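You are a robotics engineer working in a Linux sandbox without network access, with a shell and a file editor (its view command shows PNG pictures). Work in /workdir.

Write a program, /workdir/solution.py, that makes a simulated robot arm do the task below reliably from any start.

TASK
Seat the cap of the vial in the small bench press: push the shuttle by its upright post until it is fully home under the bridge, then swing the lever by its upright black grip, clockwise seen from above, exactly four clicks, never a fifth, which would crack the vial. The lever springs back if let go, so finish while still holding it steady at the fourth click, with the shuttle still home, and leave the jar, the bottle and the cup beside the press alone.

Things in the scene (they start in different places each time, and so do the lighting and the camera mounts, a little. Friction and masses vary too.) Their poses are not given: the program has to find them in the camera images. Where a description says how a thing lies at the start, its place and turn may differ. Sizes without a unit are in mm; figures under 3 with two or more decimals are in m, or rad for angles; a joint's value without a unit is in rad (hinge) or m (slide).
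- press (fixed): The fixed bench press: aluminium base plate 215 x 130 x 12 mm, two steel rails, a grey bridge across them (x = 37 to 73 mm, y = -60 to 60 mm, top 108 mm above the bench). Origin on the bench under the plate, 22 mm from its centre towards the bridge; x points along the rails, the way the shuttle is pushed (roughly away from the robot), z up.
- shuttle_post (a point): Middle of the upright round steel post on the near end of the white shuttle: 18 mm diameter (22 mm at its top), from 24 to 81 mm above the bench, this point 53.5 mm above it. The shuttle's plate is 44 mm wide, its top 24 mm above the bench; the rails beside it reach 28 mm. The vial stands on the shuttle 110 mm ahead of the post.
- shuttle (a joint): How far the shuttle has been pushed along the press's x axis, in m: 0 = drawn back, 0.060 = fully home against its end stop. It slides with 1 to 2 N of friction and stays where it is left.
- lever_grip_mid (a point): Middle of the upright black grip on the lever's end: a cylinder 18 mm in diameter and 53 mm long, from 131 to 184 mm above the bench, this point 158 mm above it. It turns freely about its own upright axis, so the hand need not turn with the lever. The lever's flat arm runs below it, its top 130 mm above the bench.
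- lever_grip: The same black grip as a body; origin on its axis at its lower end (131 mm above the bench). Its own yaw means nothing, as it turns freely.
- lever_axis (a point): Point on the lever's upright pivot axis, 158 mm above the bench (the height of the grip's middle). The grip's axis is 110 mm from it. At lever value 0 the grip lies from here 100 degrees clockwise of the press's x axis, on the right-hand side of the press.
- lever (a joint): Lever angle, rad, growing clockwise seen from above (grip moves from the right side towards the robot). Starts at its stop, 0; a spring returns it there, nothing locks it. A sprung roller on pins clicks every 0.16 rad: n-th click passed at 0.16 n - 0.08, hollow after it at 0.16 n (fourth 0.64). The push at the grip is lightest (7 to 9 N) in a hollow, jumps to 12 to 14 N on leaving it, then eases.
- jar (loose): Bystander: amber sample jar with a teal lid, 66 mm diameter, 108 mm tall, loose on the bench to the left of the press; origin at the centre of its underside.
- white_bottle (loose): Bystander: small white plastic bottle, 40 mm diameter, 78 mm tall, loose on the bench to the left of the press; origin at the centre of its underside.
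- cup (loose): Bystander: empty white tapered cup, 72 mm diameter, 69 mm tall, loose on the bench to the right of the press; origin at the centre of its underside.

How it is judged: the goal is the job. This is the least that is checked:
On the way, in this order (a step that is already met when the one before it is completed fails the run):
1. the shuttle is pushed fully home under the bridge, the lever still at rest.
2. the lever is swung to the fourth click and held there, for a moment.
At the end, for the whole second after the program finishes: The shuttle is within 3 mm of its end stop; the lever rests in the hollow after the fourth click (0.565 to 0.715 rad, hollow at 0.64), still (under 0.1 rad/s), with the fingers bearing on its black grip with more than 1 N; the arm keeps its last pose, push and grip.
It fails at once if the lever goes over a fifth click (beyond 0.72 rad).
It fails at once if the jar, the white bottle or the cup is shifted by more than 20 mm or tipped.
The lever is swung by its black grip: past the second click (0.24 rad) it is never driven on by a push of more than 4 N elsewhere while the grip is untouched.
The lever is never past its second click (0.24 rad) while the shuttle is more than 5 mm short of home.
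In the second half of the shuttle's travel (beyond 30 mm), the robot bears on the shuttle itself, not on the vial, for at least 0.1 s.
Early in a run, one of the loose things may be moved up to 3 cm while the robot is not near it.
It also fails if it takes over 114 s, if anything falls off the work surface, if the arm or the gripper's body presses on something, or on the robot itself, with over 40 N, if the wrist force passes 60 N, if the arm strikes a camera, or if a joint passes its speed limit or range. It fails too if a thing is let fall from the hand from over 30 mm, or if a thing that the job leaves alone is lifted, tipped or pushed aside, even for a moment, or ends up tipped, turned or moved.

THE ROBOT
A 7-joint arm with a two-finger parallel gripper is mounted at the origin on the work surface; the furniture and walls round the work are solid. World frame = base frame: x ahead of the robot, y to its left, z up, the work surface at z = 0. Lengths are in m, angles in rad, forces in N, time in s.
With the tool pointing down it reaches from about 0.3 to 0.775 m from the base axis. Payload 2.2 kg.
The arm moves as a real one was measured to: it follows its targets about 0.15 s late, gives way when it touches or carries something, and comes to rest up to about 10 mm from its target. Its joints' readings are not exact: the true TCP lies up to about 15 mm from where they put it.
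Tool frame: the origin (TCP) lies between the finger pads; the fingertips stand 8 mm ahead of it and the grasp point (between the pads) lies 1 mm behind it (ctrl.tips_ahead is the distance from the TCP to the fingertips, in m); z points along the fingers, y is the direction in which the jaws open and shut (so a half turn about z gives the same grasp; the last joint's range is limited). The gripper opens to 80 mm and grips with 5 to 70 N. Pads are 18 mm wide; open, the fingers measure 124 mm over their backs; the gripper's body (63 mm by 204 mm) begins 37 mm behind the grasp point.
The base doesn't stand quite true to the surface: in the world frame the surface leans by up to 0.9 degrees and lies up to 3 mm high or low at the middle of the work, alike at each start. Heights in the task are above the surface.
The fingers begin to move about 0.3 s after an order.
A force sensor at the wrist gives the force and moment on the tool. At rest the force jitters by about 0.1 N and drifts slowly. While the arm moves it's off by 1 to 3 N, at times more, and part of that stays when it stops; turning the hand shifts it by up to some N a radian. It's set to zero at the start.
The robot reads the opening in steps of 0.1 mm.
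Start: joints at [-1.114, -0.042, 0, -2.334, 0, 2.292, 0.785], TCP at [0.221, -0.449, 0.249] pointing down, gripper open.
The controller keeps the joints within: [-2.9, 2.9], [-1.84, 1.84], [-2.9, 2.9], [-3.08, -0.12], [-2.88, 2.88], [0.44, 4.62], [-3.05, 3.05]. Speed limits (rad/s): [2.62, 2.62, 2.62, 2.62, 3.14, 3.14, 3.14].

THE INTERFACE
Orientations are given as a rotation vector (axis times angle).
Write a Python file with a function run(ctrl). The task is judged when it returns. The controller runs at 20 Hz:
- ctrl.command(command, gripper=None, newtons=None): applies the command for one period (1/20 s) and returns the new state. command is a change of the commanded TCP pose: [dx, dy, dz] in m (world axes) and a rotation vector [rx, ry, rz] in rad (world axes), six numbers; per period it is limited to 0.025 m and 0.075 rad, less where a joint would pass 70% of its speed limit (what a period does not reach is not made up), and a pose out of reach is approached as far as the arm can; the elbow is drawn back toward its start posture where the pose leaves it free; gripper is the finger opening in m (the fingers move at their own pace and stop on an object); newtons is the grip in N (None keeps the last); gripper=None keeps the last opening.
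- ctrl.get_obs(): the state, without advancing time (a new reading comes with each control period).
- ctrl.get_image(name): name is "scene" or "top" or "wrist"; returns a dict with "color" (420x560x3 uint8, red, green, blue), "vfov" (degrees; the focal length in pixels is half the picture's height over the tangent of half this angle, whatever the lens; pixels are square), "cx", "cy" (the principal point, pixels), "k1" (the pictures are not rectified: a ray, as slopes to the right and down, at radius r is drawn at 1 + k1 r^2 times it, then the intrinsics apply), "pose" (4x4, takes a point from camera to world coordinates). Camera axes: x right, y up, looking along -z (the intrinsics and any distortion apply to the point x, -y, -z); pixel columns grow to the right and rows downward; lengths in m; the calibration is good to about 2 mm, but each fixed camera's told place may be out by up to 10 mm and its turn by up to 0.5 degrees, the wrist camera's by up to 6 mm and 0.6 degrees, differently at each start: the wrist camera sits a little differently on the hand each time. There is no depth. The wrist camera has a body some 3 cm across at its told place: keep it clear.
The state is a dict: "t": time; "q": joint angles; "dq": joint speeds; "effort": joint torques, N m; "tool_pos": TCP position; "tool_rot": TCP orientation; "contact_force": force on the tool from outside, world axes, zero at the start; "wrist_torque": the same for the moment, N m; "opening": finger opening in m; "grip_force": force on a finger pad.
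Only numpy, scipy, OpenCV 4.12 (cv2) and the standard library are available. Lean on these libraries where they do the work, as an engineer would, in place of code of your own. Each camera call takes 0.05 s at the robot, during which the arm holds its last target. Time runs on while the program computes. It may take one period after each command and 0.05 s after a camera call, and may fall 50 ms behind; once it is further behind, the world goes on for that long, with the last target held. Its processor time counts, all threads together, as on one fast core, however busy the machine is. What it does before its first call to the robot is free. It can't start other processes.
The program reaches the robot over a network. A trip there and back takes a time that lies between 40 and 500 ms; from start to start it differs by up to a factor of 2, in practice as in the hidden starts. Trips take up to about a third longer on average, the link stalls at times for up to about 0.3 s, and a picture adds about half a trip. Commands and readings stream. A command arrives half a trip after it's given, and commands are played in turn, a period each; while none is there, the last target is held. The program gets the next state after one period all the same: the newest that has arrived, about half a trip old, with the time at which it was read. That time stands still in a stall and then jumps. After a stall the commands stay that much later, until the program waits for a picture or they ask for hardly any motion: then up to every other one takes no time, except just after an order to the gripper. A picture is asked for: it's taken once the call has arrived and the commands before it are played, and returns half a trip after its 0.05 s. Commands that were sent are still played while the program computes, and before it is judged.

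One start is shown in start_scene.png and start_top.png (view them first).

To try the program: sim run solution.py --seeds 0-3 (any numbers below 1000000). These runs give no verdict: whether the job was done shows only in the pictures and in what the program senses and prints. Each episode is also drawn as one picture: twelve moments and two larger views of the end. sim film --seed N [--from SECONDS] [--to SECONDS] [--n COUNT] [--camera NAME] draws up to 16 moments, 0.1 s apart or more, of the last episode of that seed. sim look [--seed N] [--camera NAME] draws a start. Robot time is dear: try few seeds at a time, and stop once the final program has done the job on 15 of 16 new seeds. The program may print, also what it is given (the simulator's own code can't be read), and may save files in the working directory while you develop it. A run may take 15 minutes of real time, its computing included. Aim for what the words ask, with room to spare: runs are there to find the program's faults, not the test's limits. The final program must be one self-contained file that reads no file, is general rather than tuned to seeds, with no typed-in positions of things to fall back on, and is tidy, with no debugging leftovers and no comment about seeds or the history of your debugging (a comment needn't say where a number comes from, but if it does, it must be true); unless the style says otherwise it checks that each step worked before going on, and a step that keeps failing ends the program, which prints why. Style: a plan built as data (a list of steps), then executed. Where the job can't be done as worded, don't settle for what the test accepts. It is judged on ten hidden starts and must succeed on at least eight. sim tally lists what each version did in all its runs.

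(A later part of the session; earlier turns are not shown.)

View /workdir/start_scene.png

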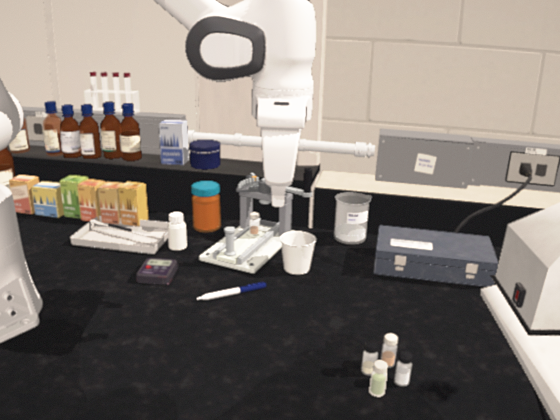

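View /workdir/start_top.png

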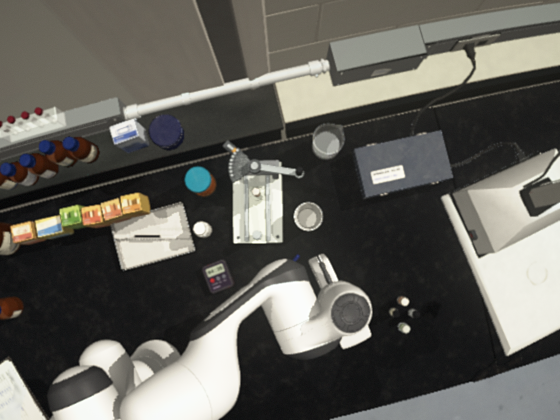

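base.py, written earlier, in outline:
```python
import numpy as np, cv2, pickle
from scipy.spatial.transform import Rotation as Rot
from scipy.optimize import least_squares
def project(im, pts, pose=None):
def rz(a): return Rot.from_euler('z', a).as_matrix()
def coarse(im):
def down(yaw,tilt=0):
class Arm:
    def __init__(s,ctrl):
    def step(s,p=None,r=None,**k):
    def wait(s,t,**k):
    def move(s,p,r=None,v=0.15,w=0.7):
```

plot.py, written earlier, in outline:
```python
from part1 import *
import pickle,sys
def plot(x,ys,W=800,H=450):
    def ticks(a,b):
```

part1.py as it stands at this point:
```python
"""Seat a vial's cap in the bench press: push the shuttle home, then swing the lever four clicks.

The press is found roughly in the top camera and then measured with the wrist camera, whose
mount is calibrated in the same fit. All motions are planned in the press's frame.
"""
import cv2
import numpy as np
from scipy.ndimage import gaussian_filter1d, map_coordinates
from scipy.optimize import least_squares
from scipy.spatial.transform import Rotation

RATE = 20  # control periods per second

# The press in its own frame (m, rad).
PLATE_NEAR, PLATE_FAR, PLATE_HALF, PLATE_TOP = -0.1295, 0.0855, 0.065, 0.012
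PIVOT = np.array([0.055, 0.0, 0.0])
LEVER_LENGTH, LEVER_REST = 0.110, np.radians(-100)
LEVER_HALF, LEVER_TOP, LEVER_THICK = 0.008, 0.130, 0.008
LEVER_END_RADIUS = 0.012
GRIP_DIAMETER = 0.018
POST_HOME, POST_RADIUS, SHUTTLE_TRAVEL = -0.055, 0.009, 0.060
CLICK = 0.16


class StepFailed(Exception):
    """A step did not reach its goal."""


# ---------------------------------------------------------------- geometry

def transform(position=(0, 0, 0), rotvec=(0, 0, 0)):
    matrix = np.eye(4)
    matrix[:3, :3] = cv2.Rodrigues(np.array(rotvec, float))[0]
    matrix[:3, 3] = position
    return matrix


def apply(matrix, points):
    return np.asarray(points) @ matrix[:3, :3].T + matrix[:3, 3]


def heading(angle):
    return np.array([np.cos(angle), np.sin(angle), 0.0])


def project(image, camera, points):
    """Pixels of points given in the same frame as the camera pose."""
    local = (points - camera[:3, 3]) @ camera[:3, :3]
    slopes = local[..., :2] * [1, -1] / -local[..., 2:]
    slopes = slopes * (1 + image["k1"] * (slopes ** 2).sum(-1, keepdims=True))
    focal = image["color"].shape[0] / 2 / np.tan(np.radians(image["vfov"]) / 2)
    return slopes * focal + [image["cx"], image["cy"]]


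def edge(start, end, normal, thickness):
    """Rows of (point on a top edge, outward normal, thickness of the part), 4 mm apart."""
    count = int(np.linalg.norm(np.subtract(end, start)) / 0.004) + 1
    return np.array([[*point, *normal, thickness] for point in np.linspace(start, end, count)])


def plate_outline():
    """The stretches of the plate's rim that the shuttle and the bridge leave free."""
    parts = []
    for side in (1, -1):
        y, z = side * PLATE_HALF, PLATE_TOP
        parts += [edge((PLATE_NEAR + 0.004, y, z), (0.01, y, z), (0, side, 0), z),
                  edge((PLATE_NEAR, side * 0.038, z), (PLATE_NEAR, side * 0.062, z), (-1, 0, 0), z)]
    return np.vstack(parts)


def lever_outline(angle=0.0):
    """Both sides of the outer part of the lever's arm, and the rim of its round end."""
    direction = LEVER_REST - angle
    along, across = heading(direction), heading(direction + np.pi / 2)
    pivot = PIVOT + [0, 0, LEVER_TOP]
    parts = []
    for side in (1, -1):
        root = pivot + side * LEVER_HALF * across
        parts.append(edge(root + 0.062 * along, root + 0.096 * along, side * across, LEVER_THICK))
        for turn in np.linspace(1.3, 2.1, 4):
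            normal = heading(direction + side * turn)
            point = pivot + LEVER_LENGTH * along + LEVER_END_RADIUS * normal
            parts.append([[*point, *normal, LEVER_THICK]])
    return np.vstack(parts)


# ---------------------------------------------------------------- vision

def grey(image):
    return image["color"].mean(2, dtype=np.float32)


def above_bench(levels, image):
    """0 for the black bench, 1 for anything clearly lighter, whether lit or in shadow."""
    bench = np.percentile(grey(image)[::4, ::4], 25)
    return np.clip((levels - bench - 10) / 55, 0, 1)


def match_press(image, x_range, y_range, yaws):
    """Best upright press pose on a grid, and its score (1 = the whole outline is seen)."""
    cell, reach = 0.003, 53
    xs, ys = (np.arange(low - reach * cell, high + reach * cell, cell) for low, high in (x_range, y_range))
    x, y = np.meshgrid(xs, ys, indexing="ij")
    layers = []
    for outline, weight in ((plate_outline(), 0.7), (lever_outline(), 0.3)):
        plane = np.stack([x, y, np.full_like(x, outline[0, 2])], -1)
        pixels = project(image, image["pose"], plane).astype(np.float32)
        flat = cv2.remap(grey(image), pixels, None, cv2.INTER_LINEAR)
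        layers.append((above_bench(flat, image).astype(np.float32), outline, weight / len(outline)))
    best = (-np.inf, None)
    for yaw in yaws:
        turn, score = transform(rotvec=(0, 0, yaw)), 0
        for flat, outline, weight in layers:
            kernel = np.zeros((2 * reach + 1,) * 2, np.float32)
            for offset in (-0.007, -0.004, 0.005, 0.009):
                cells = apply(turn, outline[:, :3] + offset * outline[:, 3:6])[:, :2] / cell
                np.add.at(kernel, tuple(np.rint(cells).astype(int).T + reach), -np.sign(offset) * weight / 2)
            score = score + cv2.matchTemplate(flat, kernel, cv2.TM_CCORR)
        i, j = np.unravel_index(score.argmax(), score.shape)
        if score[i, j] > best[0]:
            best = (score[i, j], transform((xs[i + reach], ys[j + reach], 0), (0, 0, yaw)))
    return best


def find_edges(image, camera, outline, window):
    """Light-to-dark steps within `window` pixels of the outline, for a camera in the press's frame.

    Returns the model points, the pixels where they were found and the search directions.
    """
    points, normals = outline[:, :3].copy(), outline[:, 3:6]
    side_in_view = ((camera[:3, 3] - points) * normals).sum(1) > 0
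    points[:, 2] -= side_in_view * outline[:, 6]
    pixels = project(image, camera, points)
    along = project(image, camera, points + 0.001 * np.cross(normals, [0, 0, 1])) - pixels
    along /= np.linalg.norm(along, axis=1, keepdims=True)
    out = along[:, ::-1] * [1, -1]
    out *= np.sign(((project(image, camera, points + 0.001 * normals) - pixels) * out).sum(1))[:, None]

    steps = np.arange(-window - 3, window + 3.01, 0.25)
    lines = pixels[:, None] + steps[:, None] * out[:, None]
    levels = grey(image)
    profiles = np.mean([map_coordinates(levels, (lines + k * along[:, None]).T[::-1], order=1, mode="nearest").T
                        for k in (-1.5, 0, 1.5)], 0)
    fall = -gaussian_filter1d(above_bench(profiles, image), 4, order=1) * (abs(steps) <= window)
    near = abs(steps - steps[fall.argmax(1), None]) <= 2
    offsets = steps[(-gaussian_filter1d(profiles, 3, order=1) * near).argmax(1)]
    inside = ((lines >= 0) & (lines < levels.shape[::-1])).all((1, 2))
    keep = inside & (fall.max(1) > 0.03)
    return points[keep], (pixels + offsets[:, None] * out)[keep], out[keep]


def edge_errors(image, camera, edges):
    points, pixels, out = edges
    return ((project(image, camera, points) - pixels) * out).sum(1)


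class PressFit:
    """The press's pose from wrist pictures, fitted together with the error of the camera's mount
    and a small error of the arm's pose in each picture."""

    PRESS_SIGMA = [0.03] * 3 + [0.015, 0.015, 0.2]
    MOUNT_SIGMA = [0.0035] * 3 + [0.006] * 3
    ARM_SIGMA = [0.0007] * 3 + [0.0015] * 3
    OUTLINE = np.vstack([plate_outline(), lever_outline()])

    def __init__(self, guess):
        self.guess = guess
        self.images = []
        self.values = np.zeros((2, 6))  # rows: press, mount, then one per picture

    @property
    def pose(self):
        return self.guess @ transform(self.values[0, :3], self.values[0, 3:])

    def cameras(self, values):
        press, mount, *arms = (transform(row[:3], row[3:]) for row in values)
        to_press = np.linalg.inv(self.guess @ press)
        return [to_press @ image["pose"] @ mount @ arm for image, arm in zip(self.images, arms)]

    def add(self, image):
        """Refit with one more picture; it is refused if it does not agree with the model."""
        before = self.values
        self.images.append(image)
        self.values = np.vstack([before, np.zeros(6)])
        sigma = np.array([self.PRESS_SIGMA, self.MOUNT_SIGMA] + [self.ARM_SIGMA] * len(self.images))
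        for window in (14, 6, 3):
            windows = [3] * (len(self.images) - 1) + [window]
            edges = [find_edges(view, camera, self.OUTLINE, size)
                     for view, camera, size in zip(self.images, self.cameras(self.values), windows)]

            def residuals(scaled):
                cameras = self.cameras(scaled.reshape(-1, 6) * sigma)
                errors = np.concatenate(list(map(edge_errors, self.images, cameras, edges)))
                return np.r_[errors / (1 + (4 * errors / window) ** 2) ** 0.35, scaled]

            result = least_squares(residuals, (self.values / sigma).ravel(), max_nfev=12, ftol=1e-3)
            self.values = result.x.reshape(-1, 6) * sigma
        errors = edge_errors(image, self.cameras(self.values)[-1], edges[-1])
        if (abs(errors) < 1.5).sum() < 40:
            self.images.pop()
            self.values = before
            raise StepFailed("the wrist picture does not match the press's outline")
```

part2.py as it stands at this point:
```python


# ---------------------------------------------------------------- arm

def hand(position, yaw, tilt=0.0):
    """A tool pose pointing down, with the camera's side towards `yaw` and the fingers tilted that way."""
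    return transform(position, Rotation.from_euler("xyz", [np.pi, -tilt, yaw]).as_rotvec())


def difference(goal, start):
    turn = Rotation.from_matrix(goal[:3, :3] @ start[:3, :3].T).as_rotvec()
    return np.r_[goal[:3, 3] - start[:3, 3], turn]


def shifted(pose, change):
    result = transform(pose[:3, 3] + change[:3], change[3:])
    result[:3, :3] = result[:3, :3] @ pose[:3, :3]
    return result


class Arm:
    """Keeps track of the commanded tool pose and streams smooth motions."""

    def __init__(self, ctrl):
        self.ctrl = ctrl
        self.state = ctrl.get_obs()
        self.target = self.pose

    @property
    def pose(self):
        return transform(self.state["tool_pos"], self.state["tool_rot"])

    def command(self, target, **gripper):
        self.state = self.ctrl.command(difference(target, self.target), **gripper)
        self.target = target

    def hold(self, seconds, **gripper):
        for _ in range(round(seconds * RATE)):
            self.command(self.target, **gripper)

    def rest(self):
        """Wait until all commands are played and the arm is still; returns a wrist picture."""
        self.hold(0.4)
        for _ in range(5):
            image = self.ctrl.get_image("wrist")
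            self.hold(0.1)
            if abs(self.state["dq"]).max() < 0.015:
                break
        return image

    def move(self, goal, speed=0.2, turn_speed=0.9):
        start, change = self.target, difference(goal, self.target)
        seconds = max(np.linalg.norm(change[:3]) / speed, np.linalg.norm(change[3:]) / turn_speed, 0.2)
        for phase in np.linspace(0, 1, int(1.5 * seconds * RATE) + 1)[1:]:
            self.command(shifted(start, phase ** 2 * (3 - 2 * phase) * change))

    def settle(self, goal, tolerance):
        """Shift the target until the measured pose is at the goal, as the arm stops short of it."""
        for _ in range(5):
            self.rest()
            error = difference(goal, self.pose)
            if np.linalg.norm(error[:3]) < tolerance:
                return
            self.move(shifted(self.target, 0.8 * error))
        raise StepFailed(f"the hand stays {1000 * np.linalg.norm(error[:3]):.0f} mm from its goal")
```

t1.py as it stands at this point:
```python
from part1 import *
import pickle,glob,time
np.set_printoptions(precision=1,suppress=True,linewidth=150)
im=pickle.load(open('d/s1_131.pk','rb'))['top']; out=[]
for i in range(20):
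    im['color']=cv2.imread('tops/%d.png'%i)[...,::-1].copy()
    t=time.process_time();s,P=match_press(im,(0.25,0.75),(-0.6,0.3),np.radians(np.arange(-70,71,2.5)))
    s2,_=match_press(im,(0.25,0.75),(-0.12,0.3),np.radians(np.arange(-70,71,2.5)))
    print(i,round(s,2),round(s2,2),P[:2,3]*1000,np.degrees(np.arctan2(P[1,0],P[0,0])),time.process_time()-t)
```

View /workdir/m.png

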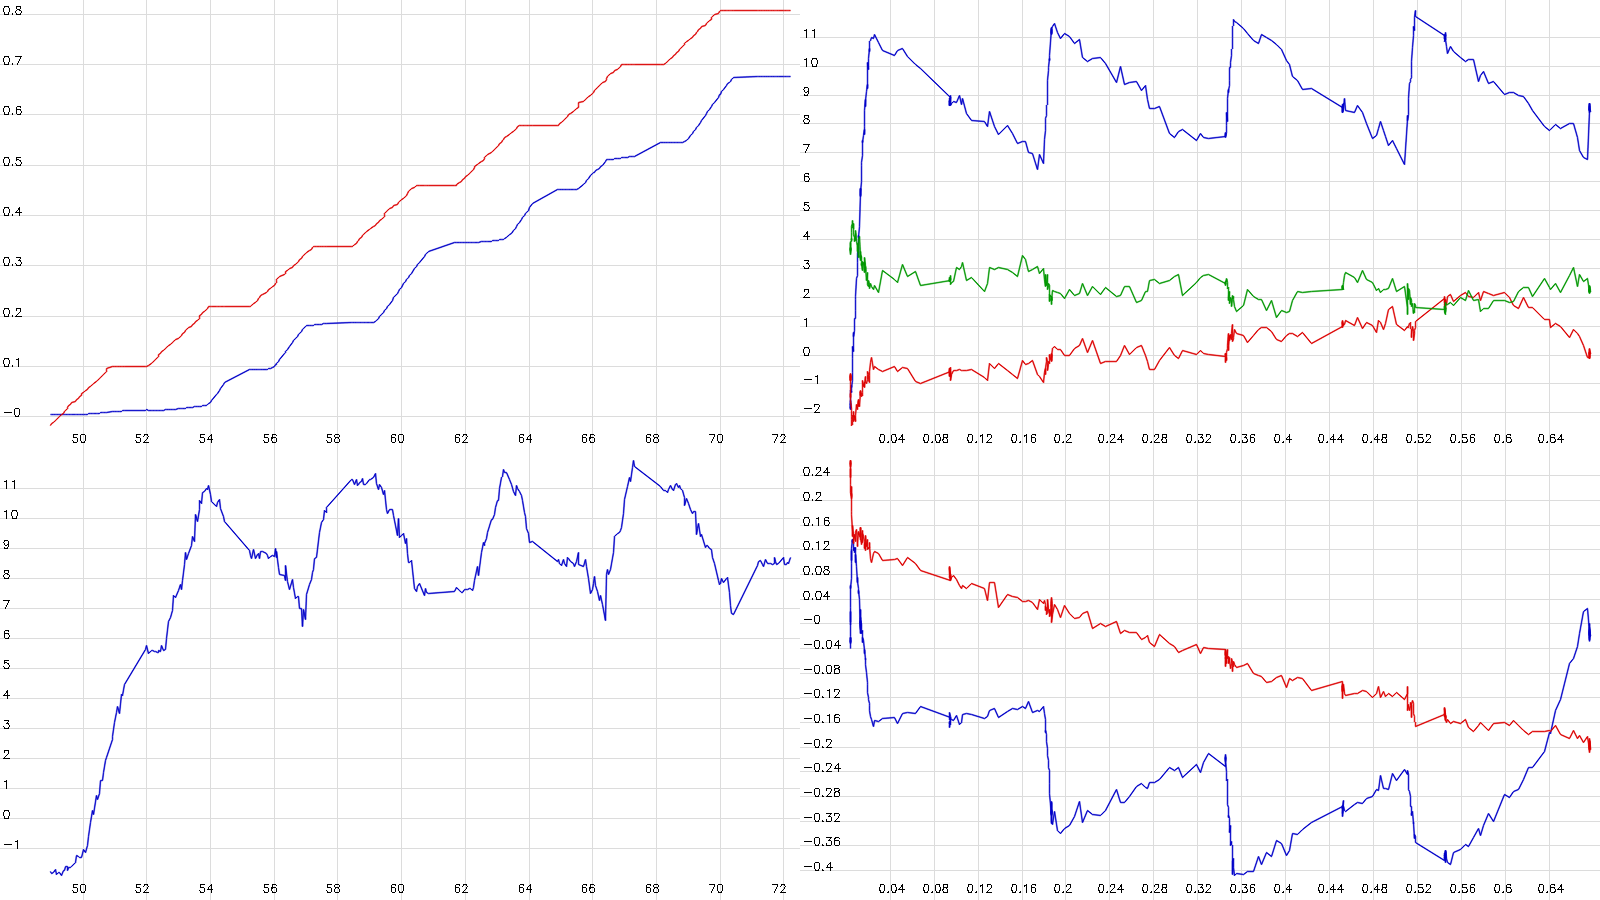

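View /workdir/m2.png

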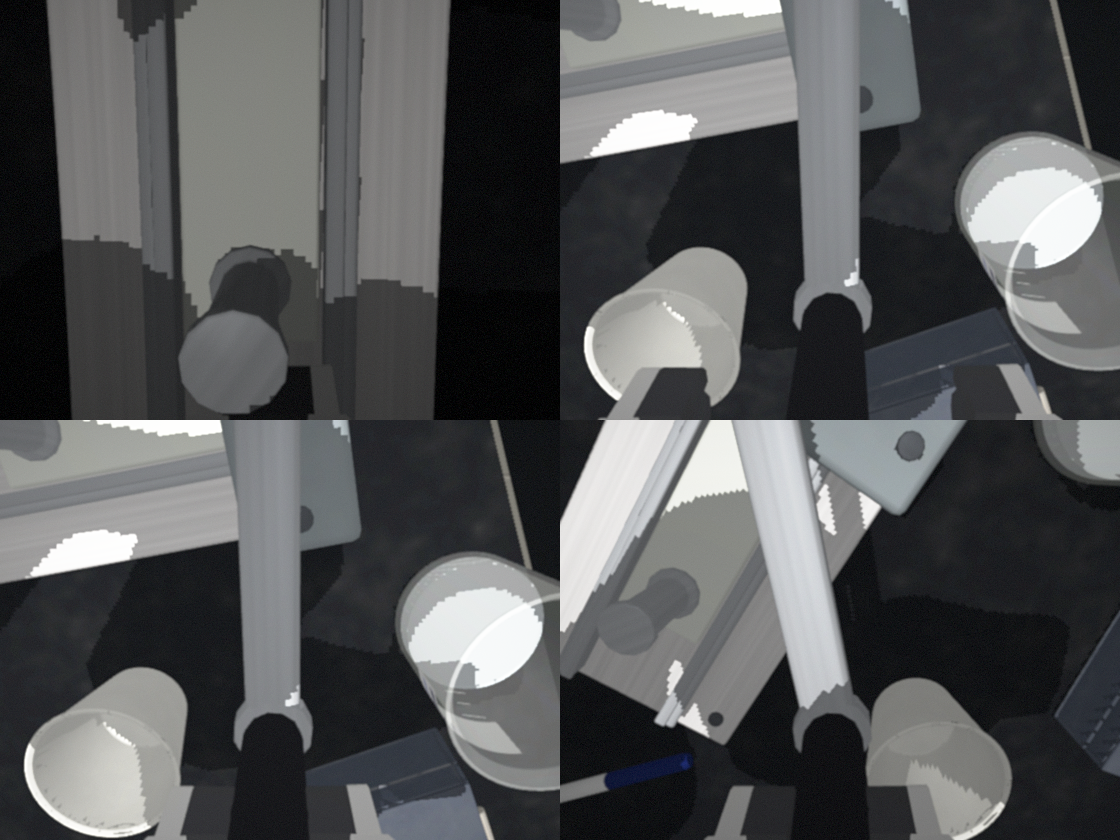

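```bash
cd /workdir; python3 - <<'E'
s=open('part1.py').read()
i=s.index('class PressFit')
s=s[:i]+'''class PressFit:
    """The press's pose from wrist pictures, fitted together with the error of the camera's mount
    and the error of the arm's pose in each picture."""

    PRESS_SIGMA = [0.03] * 3 + [0.015, 0.015, 0.2]
    MOUNT_SIGMA = [0.0035] * 3 + [0.006] * 3
    SAME_POSTURE = [0.0007] * 3 + [0.0015] * 3
    NEW_POSTURE = [0.004] * 3 + [0.004] * 3
    OUTLINE = np.vstack([plate_outline(), lever_outline()])

    def __init__(self, guess):
        self.guess = guess
        self.pose = guess  # where the arm's readings put the press, as of the latest picture
        self.images = []
        self.values = np.zeros((2, 6))  # rows: press, mount, then the arm in each picture
        self.sigma = np.array([self.PRESS_SIGMA, self.MOUNT_SIGMA])

    def cameras(self, images, values):
        """Each picture's camera pose in the press's frame."""
        press, mount, *arms = (transform(row[:3], row[3:]) for row in values)
        to_press = np.linalg.inv(self.guess @ press)
        return [to_press @ image["pose"] @ mount @ arm for image, arm in zip(images, arms)]

    def add(self, image, arm_sigma):
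        """Refit with one more picture, which is refused if it does not agree with the model."""
        images = self.images + [image]
        values, sigma = np.vstack([self.values, np.zeros(6)]), np.vstack([self.sigma, arm_sigma])
        for window in (26, 12, 6, 3):
            windows = [3] * len(self.images) + [window]
            edges = [find_edges(view, camera, self.OUTLINE, size)
                     for view, camera, size in zip(images, self.cameras(images, values), windows)]

            def residuals(scaled):
                cameras = self.cameras(images, scaled.reshape(-1, 6) * sigma)
                errors = np.concatenate(list(map(edge_errors, images, cameras, edges)))
                return np.r_[errors / (1 + (4 * errors / window) ** 2) ** 0.35, scaled]

            values = least_squares(residuals, (values / sigma).ravel(), max_nfev=12, ftol=1e-3).x
            values = values.reshape(-1, 6) * sigma
        camera = self.cameras(images, values)[-1]
        if (abs(edge_errors(image, camera, edges[-1])) < 1.5).sum() < 35:
            raise StepFailed("the wrist picture does not match the press's outline")
        self.images, self.values, self.sigma = images, values, sigma
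        self.pose = image["pose"] @ transform(values[1, :3], values[1, 3:]) @ np.linalg.inv(camera)
'''
s=s.replace("[::4, ::4], 25)","[::4, ::4], 20)")
open('part1.py','w').write(s)
E
cat > t3.py <<'E'
from part1 import *
import pickle,sys,copy
np.set_printoptions(precision=1,suppress=True,linewidth=170)
d=pickle.load(open(sys.argv[1],'rb'));I=d['ims'][1:];m=d['marks']
f=PressFit(d['guess'])
def tool(k): o=d['log'][k+1];return transform(o['tool_pos'],o['tool_rot'])
for j,(n,k,im) in enumerate(I):
    if k>m['swing']:break
    g=f if j<3 else copy.copy(f)
    try:g.add(im,f.SAME_POSTURE if j<3 else f.NEW_POSTURE)
    except StepFailed as e: print(j,e);continue
    c=g.cameras(g.images,g.values)[-1];r=edge_errors(im,c,find_edges(im,c,f.OUTLINE,3))
    print(j,k,(np.linalg.inv(g.pose)@tool(k))[:3,3]*1000,(np.linalg.inv(d['P'])@tool(k))[:3,3]*1000,g.values[1]*1000,g.values[-1]*1000,len(r),(abs(r)<1.5).sum())
print(m)
E
OMP_NUM_THREADS=1 python3 t3.py d/r_359131.pk
```

```text
0 52 [-25.4   7.  279.3] [-30.2   9.3 279.2] [ 0.   0.  -0.1 -0.9  1.1  0.4] [ 0.   0.  -0.  -0.1  0.1  0. ] 83 82
1 104 [ -8.5   4.  279.6] [ -9.6   3.5 279.8] [-1.3  2.4  0.7  3.8 -1.4 -1.1] [-0.1  0.1 -0.3  0.4  0.   0.1] 105 103
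2 155 [ -8.2 -35.1 279.2] [ -8.  -35.4 279.2] [-2.5  3.9  1.3  0.1 -5.6 -2.9] [-0.   0.   0.1  0.2 -0.5 -0.1] 107 106
3 229 [-151.9   -1.9  111.5] [-150.6    2.9  109.1] [-2.6  3.8  1.4  0.4 -6.  -3.7] [ 5.3 -1.4  2.4 -0.7 -1.2 -6. ] 61 61
4 245 [-151.1   -4.3  112.7] [-149.9    0.6  110.3] [-2.5  3.8  1.4  0.3 -5.9 -3.7] [ 5.3 -1.3  2.3 -0.5 -1.  -5.7] 63 63
5 278 [-151.3   -2.8   68.6] [-149.6    2.3   66.1] [-2.6  3.7  1.5  0.5 -5.9 -3.6] [ 5.5 -1.7  2.4 -0.5 -1.1 -6.5] 56 56
6 294 [-151.4   -4.5   66.9] [-149.8    0.6   64.4] [-2.6  3.7  1.4  0.6 -5.9 -3.6] [ 5.5 -1.6  2.4 -0.5 -1.  -6.3] 56 56
7 372 [-85.4  -5.5  67.1] [-85.1  -0.5  65. ] [-2.4  4.   1.3 -0.  -5.7 -3.1] [ 5.4 -0.3  2.  -1.4 -0.2 -7. ] 65 65
8 388 [-81.7  -5.5  67.1] [-81.4  -0.5  65. ] [-2.4  4.   1.3 -0.1 -5.6 -3. ] [ 5.4 -0.3  2.  -1.6 -0.2 -6.6] 63 63
9 404 [-77.5  -5.5  67.2] [-77.1  -0.5  65. ] [-2.4  4.   1.3 -0.1 -5.6 -3. ] [ 5.4 -0.3  2.  -1.7 -0.2 -6.6] 61 61
10 420 [-73.4  -5.5  67.1] [-73.1  -0.6  65. ] [-2.4  4.   1.3 -0.  -5.7 -2.9] [ 5.4 -0.3  1.9 -1.4 -0.2 -6.8] 59 59
11 436 [-70.5  -5.7  67.1] [-70.2  -0.7  65. ] [-2.4  4.   1.3 -0.  -5.6 -2.9] [ 5.4 -0.2  1.9 -1.5 -0.2 -6.4] 58 58
12 452 [-70.3  -5.7  67.1] [-69.9  -0.7  65. ] [-2.4  4.   1.3 -0.1 -5.7 -2.9] [ 5.4 -0.2  1.8 -1.9 -0.2 -6.7] 58 58
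13 468 [-70.   -5.7  67.1] [-69.6  -0.7  65.1] [-2.4  4.   1.3 -0.1 -5.6 -2.9] [ 5.4 -0.2  1.8 -1.8 -0.2 -6.4] 58 58
14 569 [  36.9 -106.7  224.5] [  36.6 -106.2  224.6] [-2.6  3.8  1.3  0.4 -6.  -3.1] [ 0.6 -0.3 -0.1  0.6 -0.3 -0.2] 60 58
15 579 [  36.3 -107.6  224.3] [  36.  -107.2  224.4] [-2.6  3.7  1.3  0.6 -6.1 -3.1] [ 0.6 -0.3 -0.2  0.6 -0.3 -0.2] 60 58
16 620 [  33.3 -108.7  165.2] [  33.8 -107.1  164.2] [-2.6  3.9  1.3  0.1 -6.  -2.9] [ 0.1 -1.8  0.3 -0.2  0.2 -1.3] 56 56
17 636 [  35.1 -109.9  164.5] [  35.7 -108.2  163.5] [-2.6  3.9  1.3  0.2 -5.9 -2.9] [ 0.1 -1.9  0.3 -0.2  0.2 -1.2] 54 54
18 676 [  34.9 -110.   164.2] [  35.5 -108.2  163.3] [-2.6  3.8  1.3  0.3 -6.  -2.9] [ 0.1 -2.   0.2 -0.2  0.3 -1.6] 54 54
{'push': 296, 'pushend': 470, 'grasp': 638, 'swing': 678}
```

```bash
cd /workdir; cat > t4.py <<'E'
from part1 import *
import pickle,sys,copy
from base import backproject
np.set_printoptions(precision=1,suppress=True,linewidth=170)
d=pickle.load(open(sys.argv[1],'rb'));I=d['ims'][1:];m=d['marks']
f=PressFit(d['guess'])
for j in range(3):f.add(I[j][2],f.SAME_POSTURE)
g=copy.copy(f);im=I[13][2];g.add(im,f.NEW_POSTURE);c=g.cameras(g.images,g.values)[-1]
print(backproject(im,(233.5,362),0.081,c)*1000,backproject(im,(250,285),0.027,c)*1000)
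out=[]
for j in (14,-1):
  im=I[j][2];best=None
  for a in ([0] if j==14 else np.arange(0.56,0.73,0.01)):
    g=copy.copy(f); g.OUTLINE=plate_outline(); g.add(im,f.NEW_POSTURE);c=g.cameras(g.images,g.values)[-1]
    r=edge_errors(im,c,find_edges(im,c,lever_outline(a),8)); print(round(a,2),len(r),np.median(abs(r)))
  a=cv2.resize(im['color'][...,::-1],None,fx=1.5,fy=1.5)
  t=np.linspace(0,6.28,30)
  pts=np.vstack([plate_outline()[:,:3],lever_outline(0 if j==14 else .64)[:,:3],np.c_[-.055+.011*np.cos(t),.011*np.sin(t),t*0+.081]])
  for p in project(im,c,pts): cv2.circle(a,tuple(np.rint((p+.5)*1.5-.5).astype(int)),1,(0,255,0),-1)
  out.append(a)
cv2.imwrite('m.png',np.hstack(out))
E
OMP_NUM_THREADS=1 python3 t4.py d/r_359131.pk
```

View /workdir/m.png

```text
[-52.6   0.3  81. ] [-52.3   0.1  27. ]
Traceback (most recent call last):
  File "/workdir/t4.py", line 14, in <module>
    g=copy.copy(f); g.OUTLINE=plate_outline(); g.add(im,f.NEW_POSTURE);c=g.cameras(g.images,g.values)[-1]
                                               ~~~~~^^^^^^^^^^^^^^^^^^
  File "/workdir/part1.py", line 198, in add
    raise StepFailed("the wrist picture does not match the press's outline")
part1.StepFailed: the wrist picture does not match the press's outline
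```

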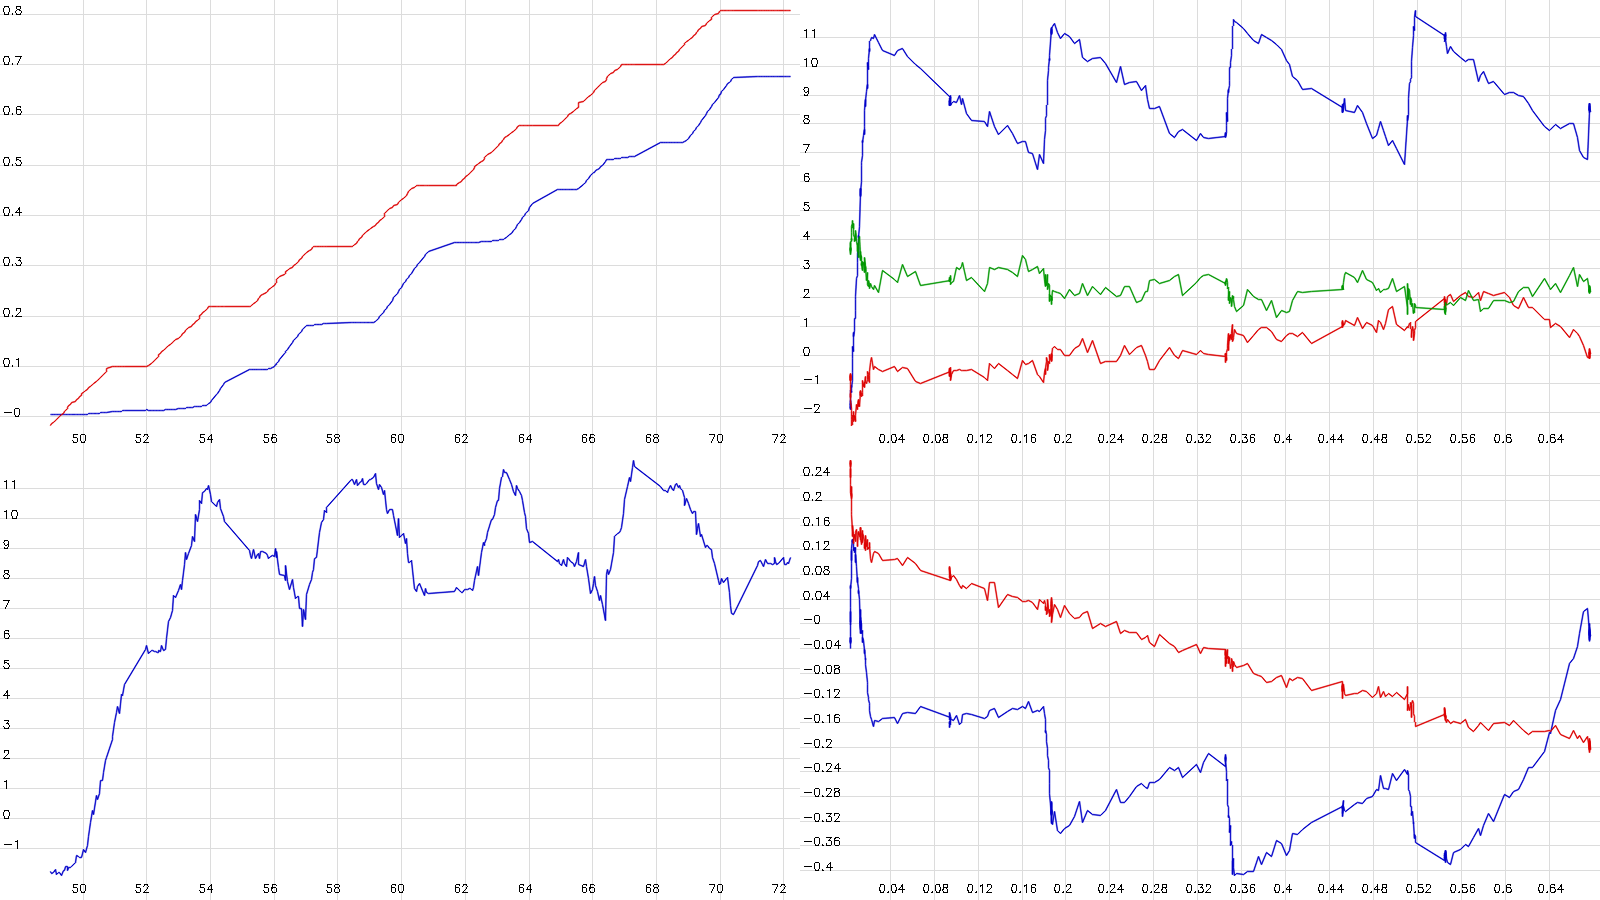

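```bash
cd /workdir; python3 - <<'E'
s=open('part1.py').read()
s=s.replace('''mount is calibrated in the same fit. All motions are planned in the press's frame.
"""
import cv2''','''mount is calibrated in the same fit. All motions are planned in the press's frame, and the hand
is lined up by eye before each contact. The end stop and the clicks are found by feel.
"""
from collections import namedtuple

import cv2''')
s=s.replace("from scipy.spatial","from scipy.signal import find_peaks\nfrom scipy.spatial")
s=s.replace("PLATE_NEAR, PLATE_FAR, PLATE_HALF, PLATE_TOP = -0.1295, 0.0855, 0.065, 0.012","PLATE_NEAR, PLATE_HALF, PLATE_TOP = -0.1295, 0.065, 0.012")
s=s.replace("CLICK = 0.16\n",'''CLICK, CLICKS_WANTED = 0.16, 4

# The hand. While pushing, it leans back to keep the wrist camera away from the bridge.
PUSH_TILT, PUSH_HEIGHT, GRIP_HEIGHT = 0.25, 0.063, 0.165
PUSH_END = POST_HOME - POST_RADIUS - 0.010  # x of the TCP with the fingers' edge on the post
PUSH_START = PUSH_END - SHUTTLE_TRAVEL - 0.016
''')
i=s.index('    def add(self')
s=s[:i]+'''    def refit(self, image, arm_sigma):
        """Update the pose with one more picture, which is refused if it disagrees with the model."""
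        images = self.images + [image]
        values, sigma = np.vstack([self.values, np.zeros(6)]), np.vstack([self.sigma, arm_sigma])
        for window in (26, 12, 6, 3):
            windows = [3] * len(self.images) + [window]
            edges = [find_edges(view, camera, self.OUTLINE, size)
                     for view, camera, size in zip(images, self.cameras(images, values), windows)]

            def residuals(scaled):
                cameras = self.cameras(images, scaled.reshape(-1, 6) * sigma)
                errors = np.concatenate(list(map(edge_errors, images, cameras, edges)))
                discounted = errors / (1 + (4 * errors / window) ** 2) ** 0.35
                return np.r_[discounted, scaled]

            values = least_squares(residuals, (values / sigma).ravel(), max_nfev=12, ftol=1e-3).x
            values = values.reshape(-1, 6) * sigma
        camera = self.cameras(images, values)[-1]
        matched = (abs(edge_errors(image, camera, edges[-1])) < 1.5).sum()
        require(matched >= 25 and abs(values / sigma).max() < 6,
                "the wrist picture does not match the press's outline")
        self.pose = image["pose"] @ transform(values[1, :3], values[1, 3:]) @ np.linalg.inv(camera)
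        return images, values, sigma

    def calibrate(self, image):
        """Use and keep a picture of the survey, in which mainly the last joint turns."""
        self.images, self.values, self.sigma = self.refit(image, self.SAME_POSTURE)

    def locate(self, image):
        """Use a picture taken in another posture, where the arm's readings are off differently."""
        self.refit(image, self.NEW_POSTURE)
'''
s=s.replace('''    """A step did not reach its goal."""
''','''    """A step did not reach its goal."""


def require(condition, reason):
    if not condition:
        raise StepFailed(reason)
''')
a=open('part2.py').read()
a=a[:a.index('    def settle')].rstrip()+'\n'
a=a.replace('''    """A tool pose pointing down, with the camera's side towards `yaw` and the fingers tilted that way."""''','''    """A tool pose pointing down, the camera's side towards `yaw`, the fingers tilted that way."""''')
a=a.replace('''def difference(''','''def hand_at_grip(angle, height=GRIP_HEIGHT):
    """The tool pose on the lever's grip, the jaws along its path and the camera over the lever."""
    direction = LEVER_REST - angle
    return hand(PIVOT + LEVER_LENGTH * heading(direction) + [0, 0, height], direction + np.pi)


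def difference(''')
b='''

# ---------------------------------------------------------------- actions

def find_hollows(angles, pushes):
    """The lever angles at which the push jumps up, as it does on leaving a hollow."""
    angles = np.maximum.accumulate(angles)
    grid = np.arange(CLICK / 2, angles[-1], 0.002)
    rise = gaussian_filter1d(np.interp(grid, angles, pushes), 5, order=1, mode="nearest")
    return grid[find_peaks(rise, height=0.06, distance=50)[0]]


class Job:
    """The actions that the plan is made of. Poses and directions are in the press's frame."""

    def __init__(self, ctrl):
        self.ctrl = ctrl
        self.arm = Arm(ctrl)
        self.press = None
        self.free_force = np.zeros(3)  # the force reading with nothing touching the hand
        self.offset = np.zeros(6)  # from the grip's pose to the target that holds the hand there
        self.rest_angle = 0.0  # the hand's measured angle about the pivot with the lever at rest
        self.commanded_angle = 0.0
        self.last_hollow = None

    @property
    def position(self):
        return apply(np.linalg.inv(self.press.pose), self.arm.state["tool_pos"])

    @property
    def force(self):
        return (self.arm.state["contact_force"] - self.free_force) @ self.press.pose[:3, :3]

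    @property
    def bearing(self):
        """The direction from the lever's pivot to the hand."""
        x, y, _ = self.position - PIVOT
        return np.arctan2(-x, y) + np.pi / 2 - 2 * np.pi

    def find_press(self):
        score, pose = match_press(self.ctrl.get_image("top"), (0.25, 0.75), (-0.6, 0.6),
                                  np.radians(np.arange(-70, 71, 2.5)))
        require(score > 0.55, "the top camera does not show the press")
        self.press = PressFit(pose)
'''
b=b[:b.index('    @property\n    def bearing')]+'''    @property
    def lever_angle(self):
        x, y, _ = self.position - PIVOT
        return LEVER_REST - np.arctan2(y, x) - self.rest_angle

    @property
    def lever_push(self):
        return self.force @ heading(LEVER_REST - self.lever_angle + np.pi / 2)

    def find_press(self):
        score, pose = match_press(self.ctrl.get_image("top"), (0.25, 0.75), (-0.6, 0.6),
                                  np.radians(np.arange(-70, 71, 2.5)))
        require(score > 0.55, "the top camera does not show the press")
        self.press = PressFit(pose)

    def survey(self, pose):
        self.go(pose)
        image = self.arm.rest()
        if not self.press.images:
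            guess = self.press.pose
            ranges = guess[:2, 3:] + [-0.045, 0.045]
            yaws = np.arctan2(guess[1, 0], guess[0, 0]) + np.radians(np.arange(-8, 9))
            score, guess = match_press(image, *ranges, yaws)
            require(score > 0.4, "the wrist camera does not show the press")
            self.press = PressFit(guess)
        self.press.calibrate(image)

    def go(self, pose):
        self.arm.move(self.press.pose @ pose)

    def slide(self, vector, speed=0.08):
        change = np.r_[self.press.pose[:3, :3] @ vector, 0, 0, 0]
        self.arm.move(shifted(self.arm.target, change), speed)

    def line_up(self, pose, tolerance):
        """Look and correct until the hand is at the pose; twice the tolerance will do at the last."""
        for allowed in [tolerance] * 3 + [2 * tolerance]:
            self.press.locate(self.arm.rest())
            error = difference(self.press.pose @ pose, self.arm.pose)
            if np.linalg.norm(error[:3]) < allowed:
                self.free_force = self.arm.state["contact_force"]
                return
            require(np.linalg.norm(error[:3]) < 0.025, "the hand is far from where it was sent")
            self.arm.move(shifted(self.arm.target, 0.85 * error))
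        raise StepFailed("the hand does not come to rest where it should")

    def set_fingers(self, opening):
        self.arm.hold(0.1, gripper=opening, newtons=35)

    def check_fingers(self, opening):
        """Wait for the fingers to stand at the opening."""
        for _ in range(3 * RATE):
            if abs(self.arm.state["opening"] - opening) < 0.002:
                return
            self.arm.hold(1 / RATE)
        raise StepFailed(f"the fingers stand at {self.arm.state['opening']:.3f} m, not {opening:.3f} m")

    def push_home(self):
        """Push until the shuttle resists and goes no further, and check that this is its end stop."""
        self.slide((PUSH_END + 0.006 - self.position[0], 0, 0), speed=0.04)
        self.arm.rest()
        while True:
            before = self.position[0]
            self.slide((0.004, 0, 0))
            self.arm.rest()
            beyond, push = self.position[0] - PUSH_END, -self.force[0]
            require(beyond < 0.010, "the fingers missed the post")
            if push > 15 or (push > 6 and self.position[0] - before < 0.001):
                break
        require(beyond > -0.006, f"the shuttle sticks {-1000 * beyond:.0f} mm short of home")

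    def take_grip(self):
        self.set_fingers(0.0)
        self.check_fingers(GRIP_DIAMETER)
        self.arm.hold(0.3)
        self.arm.rest()
        self.check_grip()
        self.offset = difference(self.arm.target, self.press.pose @ hand_at_grip(0))
        self.rest_angle += self.lever_angle
        self.commanded_angle = 0.0

    def check_grip(self):
        state = self.arm.state
        require(abs(state["opening"] - GRIP_DIAMETER) < 0.002 and state["grip_force"] > 10,
                "the fingers do not hold the lever's grip")

    def turn(self, change):
        """Move the target round the pivot for one period. It leads the lever, as the arm gives way."""
        self.commanded_angle += change
        self.arm.command(shifted(self.press.pose @ hand_at_grip(self.commanded_angle), self.offset))

    def swing(self):
        """Swing to halfway between the last two hollows, counting the hollows on the way."""
        trace = []
        for speed, until in ((0.12, CLICKS_WANTED - 2), (0.05, CLICKS_WANTED - 0.5)):
            while self.lever_angle < until * CLICK:
                self.turn(speed / RATE)
                trace.append((self.lever_angle, self.lever_push))
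                self.check_grip()
                require(self.commanded_angle - self.lever_angle < 0.45 and self.lever_push < 25,
                        "the lever is blocked")
        self.arm.rest()
        hollows = find_hollows(*np.transpose(trace))
        require(len(hollows) == CLICKS_WANTED - 1 and (abs(np.diff(hollows) - CLICK) < 0.03).all(),
                f"the hollows were felt at {hollows.round(2)} rad")
        self.last_hollow = hollows[-1] + np.diff(hollows).mean()

    def seat(self):
        """Creep on until the push grows while the lever stands: the roller is in the last hollow."""
        lightest = self.lever_push
        for _ in range(10):
            before = self.lever_angle
            for change in np.full(6, max(0.015, 0.45 * (self.last_hollow - before)) / 6):
                self.turn(change)
            self.arm.rest()
            lightest = min(lightest, self.lever_push)
            beyond = self.lever_angle - self.last_hollow
            require(beyond < 0.03, "the lever did not stop in the last hollow")
            if beyond > -0.025 and self.lever_angle - before < 0.006 and self.lever_push > lightest + 0.6:
                return
        raise StepFailed("the last hollow was not felt")

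    def check_held(self):
        self.arm.hold(0.6)
        self.arm.rest()
        self.check_grip()
        require(abs(self.lever_angle - self.last_hollow) < 0.03 and self.lever_push > 3,
                "the lever does not stay in the last hollow")

    def swing_back(self):
        while self.commanded_angle > 0:
            self.turn(-0.3 / RATE)
        self.arm.rest()


# ---------------------------------------------------------------- plan

# A step is a list of (action, arguments...). If one fails, `undo` runs and the step is tried again.
Step = namedtuple("Step", "name actions undo", defaults=[()])
TRIES = 2

BEHIND_POST = hand((PUSH_START, 0, PUSH_HEIGHT), 0, PUSH_TILT)
ABOVE_POST = hand((PUSH_START, 0, PUSH_HEIGHT + 0.05), 0, PUSH_TILT)
CLEAR_OF_PRESS = hand((PUSH_START + 0.02, 0, 0.24), 0, PUSH_TILT)
ABOVE_GRIP = hand_at_grip(0, GRIP_HEIGHT + 0.065)

PLAN = [
    Step("find the press", [(Job.find_press,), (Job.slide, (0, 0, 0.03), 0.2)]),
    Step("measure the press, hand turned right", [(Job.survey, hand((-0.03, 0.0, 0.29), -1.1))]),
    Step("measure the press, hand straight", [(Job.survey, hand((0.0, 0.0, 0.29), 0.15))]),
    Step("measure the press, hand turned left", [(Job.survey, hand((0.0, -0.04, 0.29), 1.4))]),
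    Step("push the shuttle home", [
        (Job.set_fingers, 0.0),
        (Job.go, CLEAR_OF_PRESS),
        (Job.check_fingers, 0.0),
        (Job.go, ABOVE_POST),
        (Job.line_up, ABOVE_POST, 0.004),
        (Job.slide, (0, 0, -0.05)),
        (Job.line_up, BEHIND_POST, 0.002),
        (Job.push_home,),
    ], undo=[(Job.slide, (-0.03, 0, 0))]),
    Step("leave the shuttle", [(Job.slide, (-0.03, 0, 0)), (Job.go, CLEAR_OF_PRESS)]),
    Step("take the lever's grip", [
        (Job.set_fingers, 0.06),
        (Job.go, ABOVE_GRIP),
        (Job.check_fingers, 0.06),
        (Job.line_up, ABOVE_GRIP, 0.004),
        (Job.slide, (0, 0, -0.065)),
        (Job.line_up, hand_at_grip(0), 0.002),
        (Job.take_grip,),
    ], undo=[(Job.set_fingers, 0.06), (Job.check_fingers, 0.06)]),
    Step("swing the lever four clicks and hold it", [(Job.swing,), (Job.seat,), (Job.check_held,)],
         undo=[(Job.swing_back,)]),
]


def perform(job, actions):
    for action, *arguments in actions:
        action(job, *arguments)


def attempt(job, step):
    for _ in range(TRIES):
        try:
            perform(job, step.actions)
            return
        except StepFailed as failure:
            print(f"{step.name}: failed, {failure}")
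            perform(job, step.undo)
    raise StepFailed(f"could not {step.name} in {TRIES} tries")


def run(ctrl):
    job = Job(ctrl)
    try:
        for step in PLAN:
            attempt(job, step)
    except (StepFailed, ctrl.MotionError) as failure:
        print(f"stopped: {failure}")
    else:
        print("done: the shuttle is home and the lever is held at the fourth click")
'''
open('solution.py','w').write(s+a+b)
E
cat > wrap.py <<'E'

_run=run
def perform(job, actions):
    c=job.ctrl; c.job=job
    for action,*arguments in actions:
        n=action.__name__; c.marks[{'push_home':'push','take_grip':'grasp'}.get(n,n)]=len(c.log); k=len(c.ims)
        action(job,*arguments)
        if n=='push_home': c.marks['pushend']=len(c.log)
        if n in('line_up','push_home','take_grip'): print('%5.1f'%job.arm.state['t'],n,len(c.ims)-k,job.position*1000,job.force,'%.4f'%job.arm.state['opening'] if n=='take_grip' else '')
        if n in('seat','swing','check_held'): print('%5.1f'%job.arm.state['t'],n,len(c.ims)-k,'ang %.3f hollow %.3f cmd %.3f push %.1f'%(job.lever_angle,job.last_hollow,job.commanded_angle,job.lever_push),job.force)
def run(ctrl):
    np.set_printoptions(precision=1,suppress=True,linewidth=150)
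    c=_Spy(ctrl)
    try:_run(c)
    finally:
        f=c.job.press; print('mount',f.values[1]*1000,'press',f.pose[:3,3]*1000,np.degrees(np.arctan2(f.pose[1,0],f.pose[0,0])).round(),'qmax',np.abs([l['q'] for l in c.log]).max(0))
        c.save(P=f.pose,values=f.values,guess=f.guess)
E
cat > t5.py <<'E'
import solution as S, pickle, cv2, numpy as np
from plot import load
d,(t,th,tc,Ft,*_)=load('d/r_359131.pk');print(S.find_hollows(th,Ft))
g=np.arange(.08,th[-1],.002);print(np.round(S.gaussian_filter1d(np.interp(g,np.maximum.accumulate(th),Ft),5,order=1),2)[::4])
im=pickle.load(open('d/s1_131.pk','rb'))['top']
for i in range(20):
    im['color']=cv2.imread('tops/%d.png'%i)[...,::-1].copy()
    s,P=S.match_press(im,(0.25,0.75),(-0.6,0.6),np.radians(np.arange(-70,71,2.5)));print(round(s,2),P[:2,3].round(2),end=';')
E
python3 t5.py
```

```text
[0.184 0.348 0.514]
[-0.01 -0.04 -0.06 -0.06 -0.06 -0.04 -0.03 -0.04 -0.04 -0.05 -0.04  0.06
  0.24  0.33  0.21  0.04 -0.04 -0.06 -0.05 -0.05 -0.06 -0.05 -0.05 -0.06
 -0.09 -0.1  -0.09 -0.06 -0.03 -0.02 -0.01  0.04  0.14  0.27  0.27  0.13
  0.01 -0.02 -0.04 -0.08 -0.11 -0.1  -0.07 -0.05 -0.04 -0.04 -0.04 -0.04
 -0.05 -0.07 -0.06 -0.04  0.03  0.2   0.34  0.26  0.08 -0.04 -0.08 -0.07
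 -0.07 -0.07 -0.07 -0.06 -0.05 -0.04 -0.04 -0.06 -0.08 -0.06 -0.03 -0.02
 -0.04 -0.06 -0.03]
0.9 [ 0.47 -0.31];0.91 [ 0.51 -0.28];0.86 [ 0.45 -0.38];0.95 [ 0.5  -0.28];0.86 [ 0.46 -0.27];0.95 [ 0.46 -0.33];0.77 [ 0.48 -0.3 ];0.88 [ 0.46 -0.34];0.92 [ 0.47 -0.31];0.91 [ 0.49 -0.32];0.8 [ 0.48 -0.28];0.88 [ 0.43 -0.33];0.94 [ 0.47 -0.33];0.72 [ 0.48 -0.27];0.87 [ 0.43 -0.36];0.73 [ 0.45 -0.37];0.95 [ 0.47 -0.35];0.78 [ 0.49 -0.3 ];0.94 [ 0.47 -0.28];0.74 [ 0.48 -0.24];
```

```bash
cd /workdir; sed -i 's/height=0.06, distance=50/height=0.1, distance=50/' solution.py; cat solution.py dbg.py wrap.py > p3.py; sim run p3.py --seeds 1-2; sim run p3.py --seeds 12-12
```

```text
seed 1: ran (65.33 s, 2.48 s of it while the program computed)
  peaks (forces smoothed over 0.04 s; joint_speed as a share of its limit): {'wrist_N': 12.09, 'joint_speed': 0.29}
  printed:
     15.7 line_up 1 [-152.1   -2.3  114.6] [0. 0. 0.] 
     21.5 line_up 3 [-149.    -0.8   63.5] [0. 0. 0.] 
     29.1 push_home 3 [-71.8   1.8  65.3] [-8.2  1.1  3.7] 
     36.5 line_up 2 [  35.7 -107.5  230.2] [0. 0. 0.] 
     44.2 line_up 4 [  36.7 -109.5  163.7] [0. 0. 0.] 
     47.2 take_grip 1 [  36.7 -109.5  163.7] [ 0.   0.  -0.1] 0.0174
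     57.1 swing 1 ang 0.619 hollow 0.659 cmd 0.713 push 8.8 [ 5.8 -6.6 -2.2]
     61.7 seat 3 ang 0.658 hollow 0.659 cmd 0.762 push 9.6 [ 6.2 -7.3 -2.6]
     63.5 check_held 1 ang 0.658 hollow 0.659 cmd 0.762 push 9.4 [ 5.8 -7.4 -2.5]
    done: the shuttle is home and the lever is held at the fourth click
    mount [ 1.5  3.   1.1  2.2 -6.5 -3. ] press [ 481.6 -319.2    7.1] 22.0 qmax [1.1 0.6 0.2 2.4 0.5 2.8 1.6]
    saved 353855
seed 2: ran (56.0 s, 2.02 s of it while the program computed)
  peaks (forces smoothed over 0.04 s; joint_speed as a share of its limit): {'wrist_N': 16.25, 'joint_speed': 0.3}
  printed:
     15.7 line_up 2 [-149.2   -0.2  114.1] [0. 0. 0.] 
     20.9 line_up 3 [-150.    -0.6   62.8] [0. 0. 0.] 
     26.5 push_home 2 [-73.2  -0.4  64.8] [-11.8   1.5  11. ] 
     33.6 line_up 2 [  36.4 -106.4  230.6] [0. 0. 0.] 
     36.1 line_up 1 [  34.7 -108.1  166.3] [0. 0. 0.] 
     38.6 take_grip 1 [  36.5 -108.9  166.1] [0.2 0.4 3.3] 0.0174
     48.9 swing 1 ang 0.612 hollow 0.667 cmd 0.755 push 8.9 [ 6.7 -5.9  1.8]
     52.8 seat 3 ang 0.666 hollow 0.667 cmd 0.810 push 8.8 [ 6.  -6.4  1.8]
     54.4 check_held 1 ang 0.667 hollow 0.667 cmd 0.810 push 8.8 [ 5.9 -6.5  1.7]
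    done: the shuttle is home and the lever is held at the fourth click
    mount [-2.1  4.7  1.7  1.   1.4 -0.5] press [ 419.6 -407.9    6.1] -24.0 qmax [1.2 0.5 0.3 2.7 0.7 3.2 1.5]
    saved 344098
seed 1 drawn, picture: /workdir/pics/film_7_1.png
seed 2 drawn, picture: /workdir/pics/film_7_2.png
2 run
seed 12: ran (58.4 s, 2.23 s of it while the program computed)
  peaks (forces smoothed over 0.04 s; joint_speed as a share of its limit): {'wrist_N': 20.4, 'joint_speed': 0.3}
  printed:
     16.6 line_up 2 [-149.4   -1.7  113.6] [0. 0. 0.] 
     20.5 line_up 2 [-150.8   -0.9   64.6] [0. 0. 0.] 
     26.3 push_home 2 [-73.2  -2.3  65.8] [-15.7  -0.4  13.1] 
     33.6 line_up 2 [  35.9 -106.4  230. ] [0. 0. 0.] 
     37.7 line_up 2 [  37.4 -109.   164.1] [0. 0. 0.] 
     40.4 take_grip 1 [  35.3 -108.7  164.1] [-1.9  0.8  0.5] 0.0174
     50.9 swing 1 ang 0.620 hollow 0.663 cmd 0.779 push 8.4 [ 4.6 -7.2  1.4]
     55.1 seat 3 ang 0.662 hollow 0.663 cmd 0.828 push 9.1 [ 4.5 -8.2  1.1]
     56.8 check_held 1 ang 0.662 hollow 0.663 cmd 0.828 push 9.1 [ 4.5 -8.2  1.1]
    done: the shuttle is home and the lever is held at the fourth click
    mount [ 0.  -0.4 -0.3 -0.4 -2.6 -1.5] press [ 453.4 -362.1    9.3] -33.0 qmax [1.1 0.4 0.2 2.8 0.1 3.2 1.8]
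    saved 335440
seed 12 drawn, picture: /workdir/pics/film_8_12.png
1 run
```

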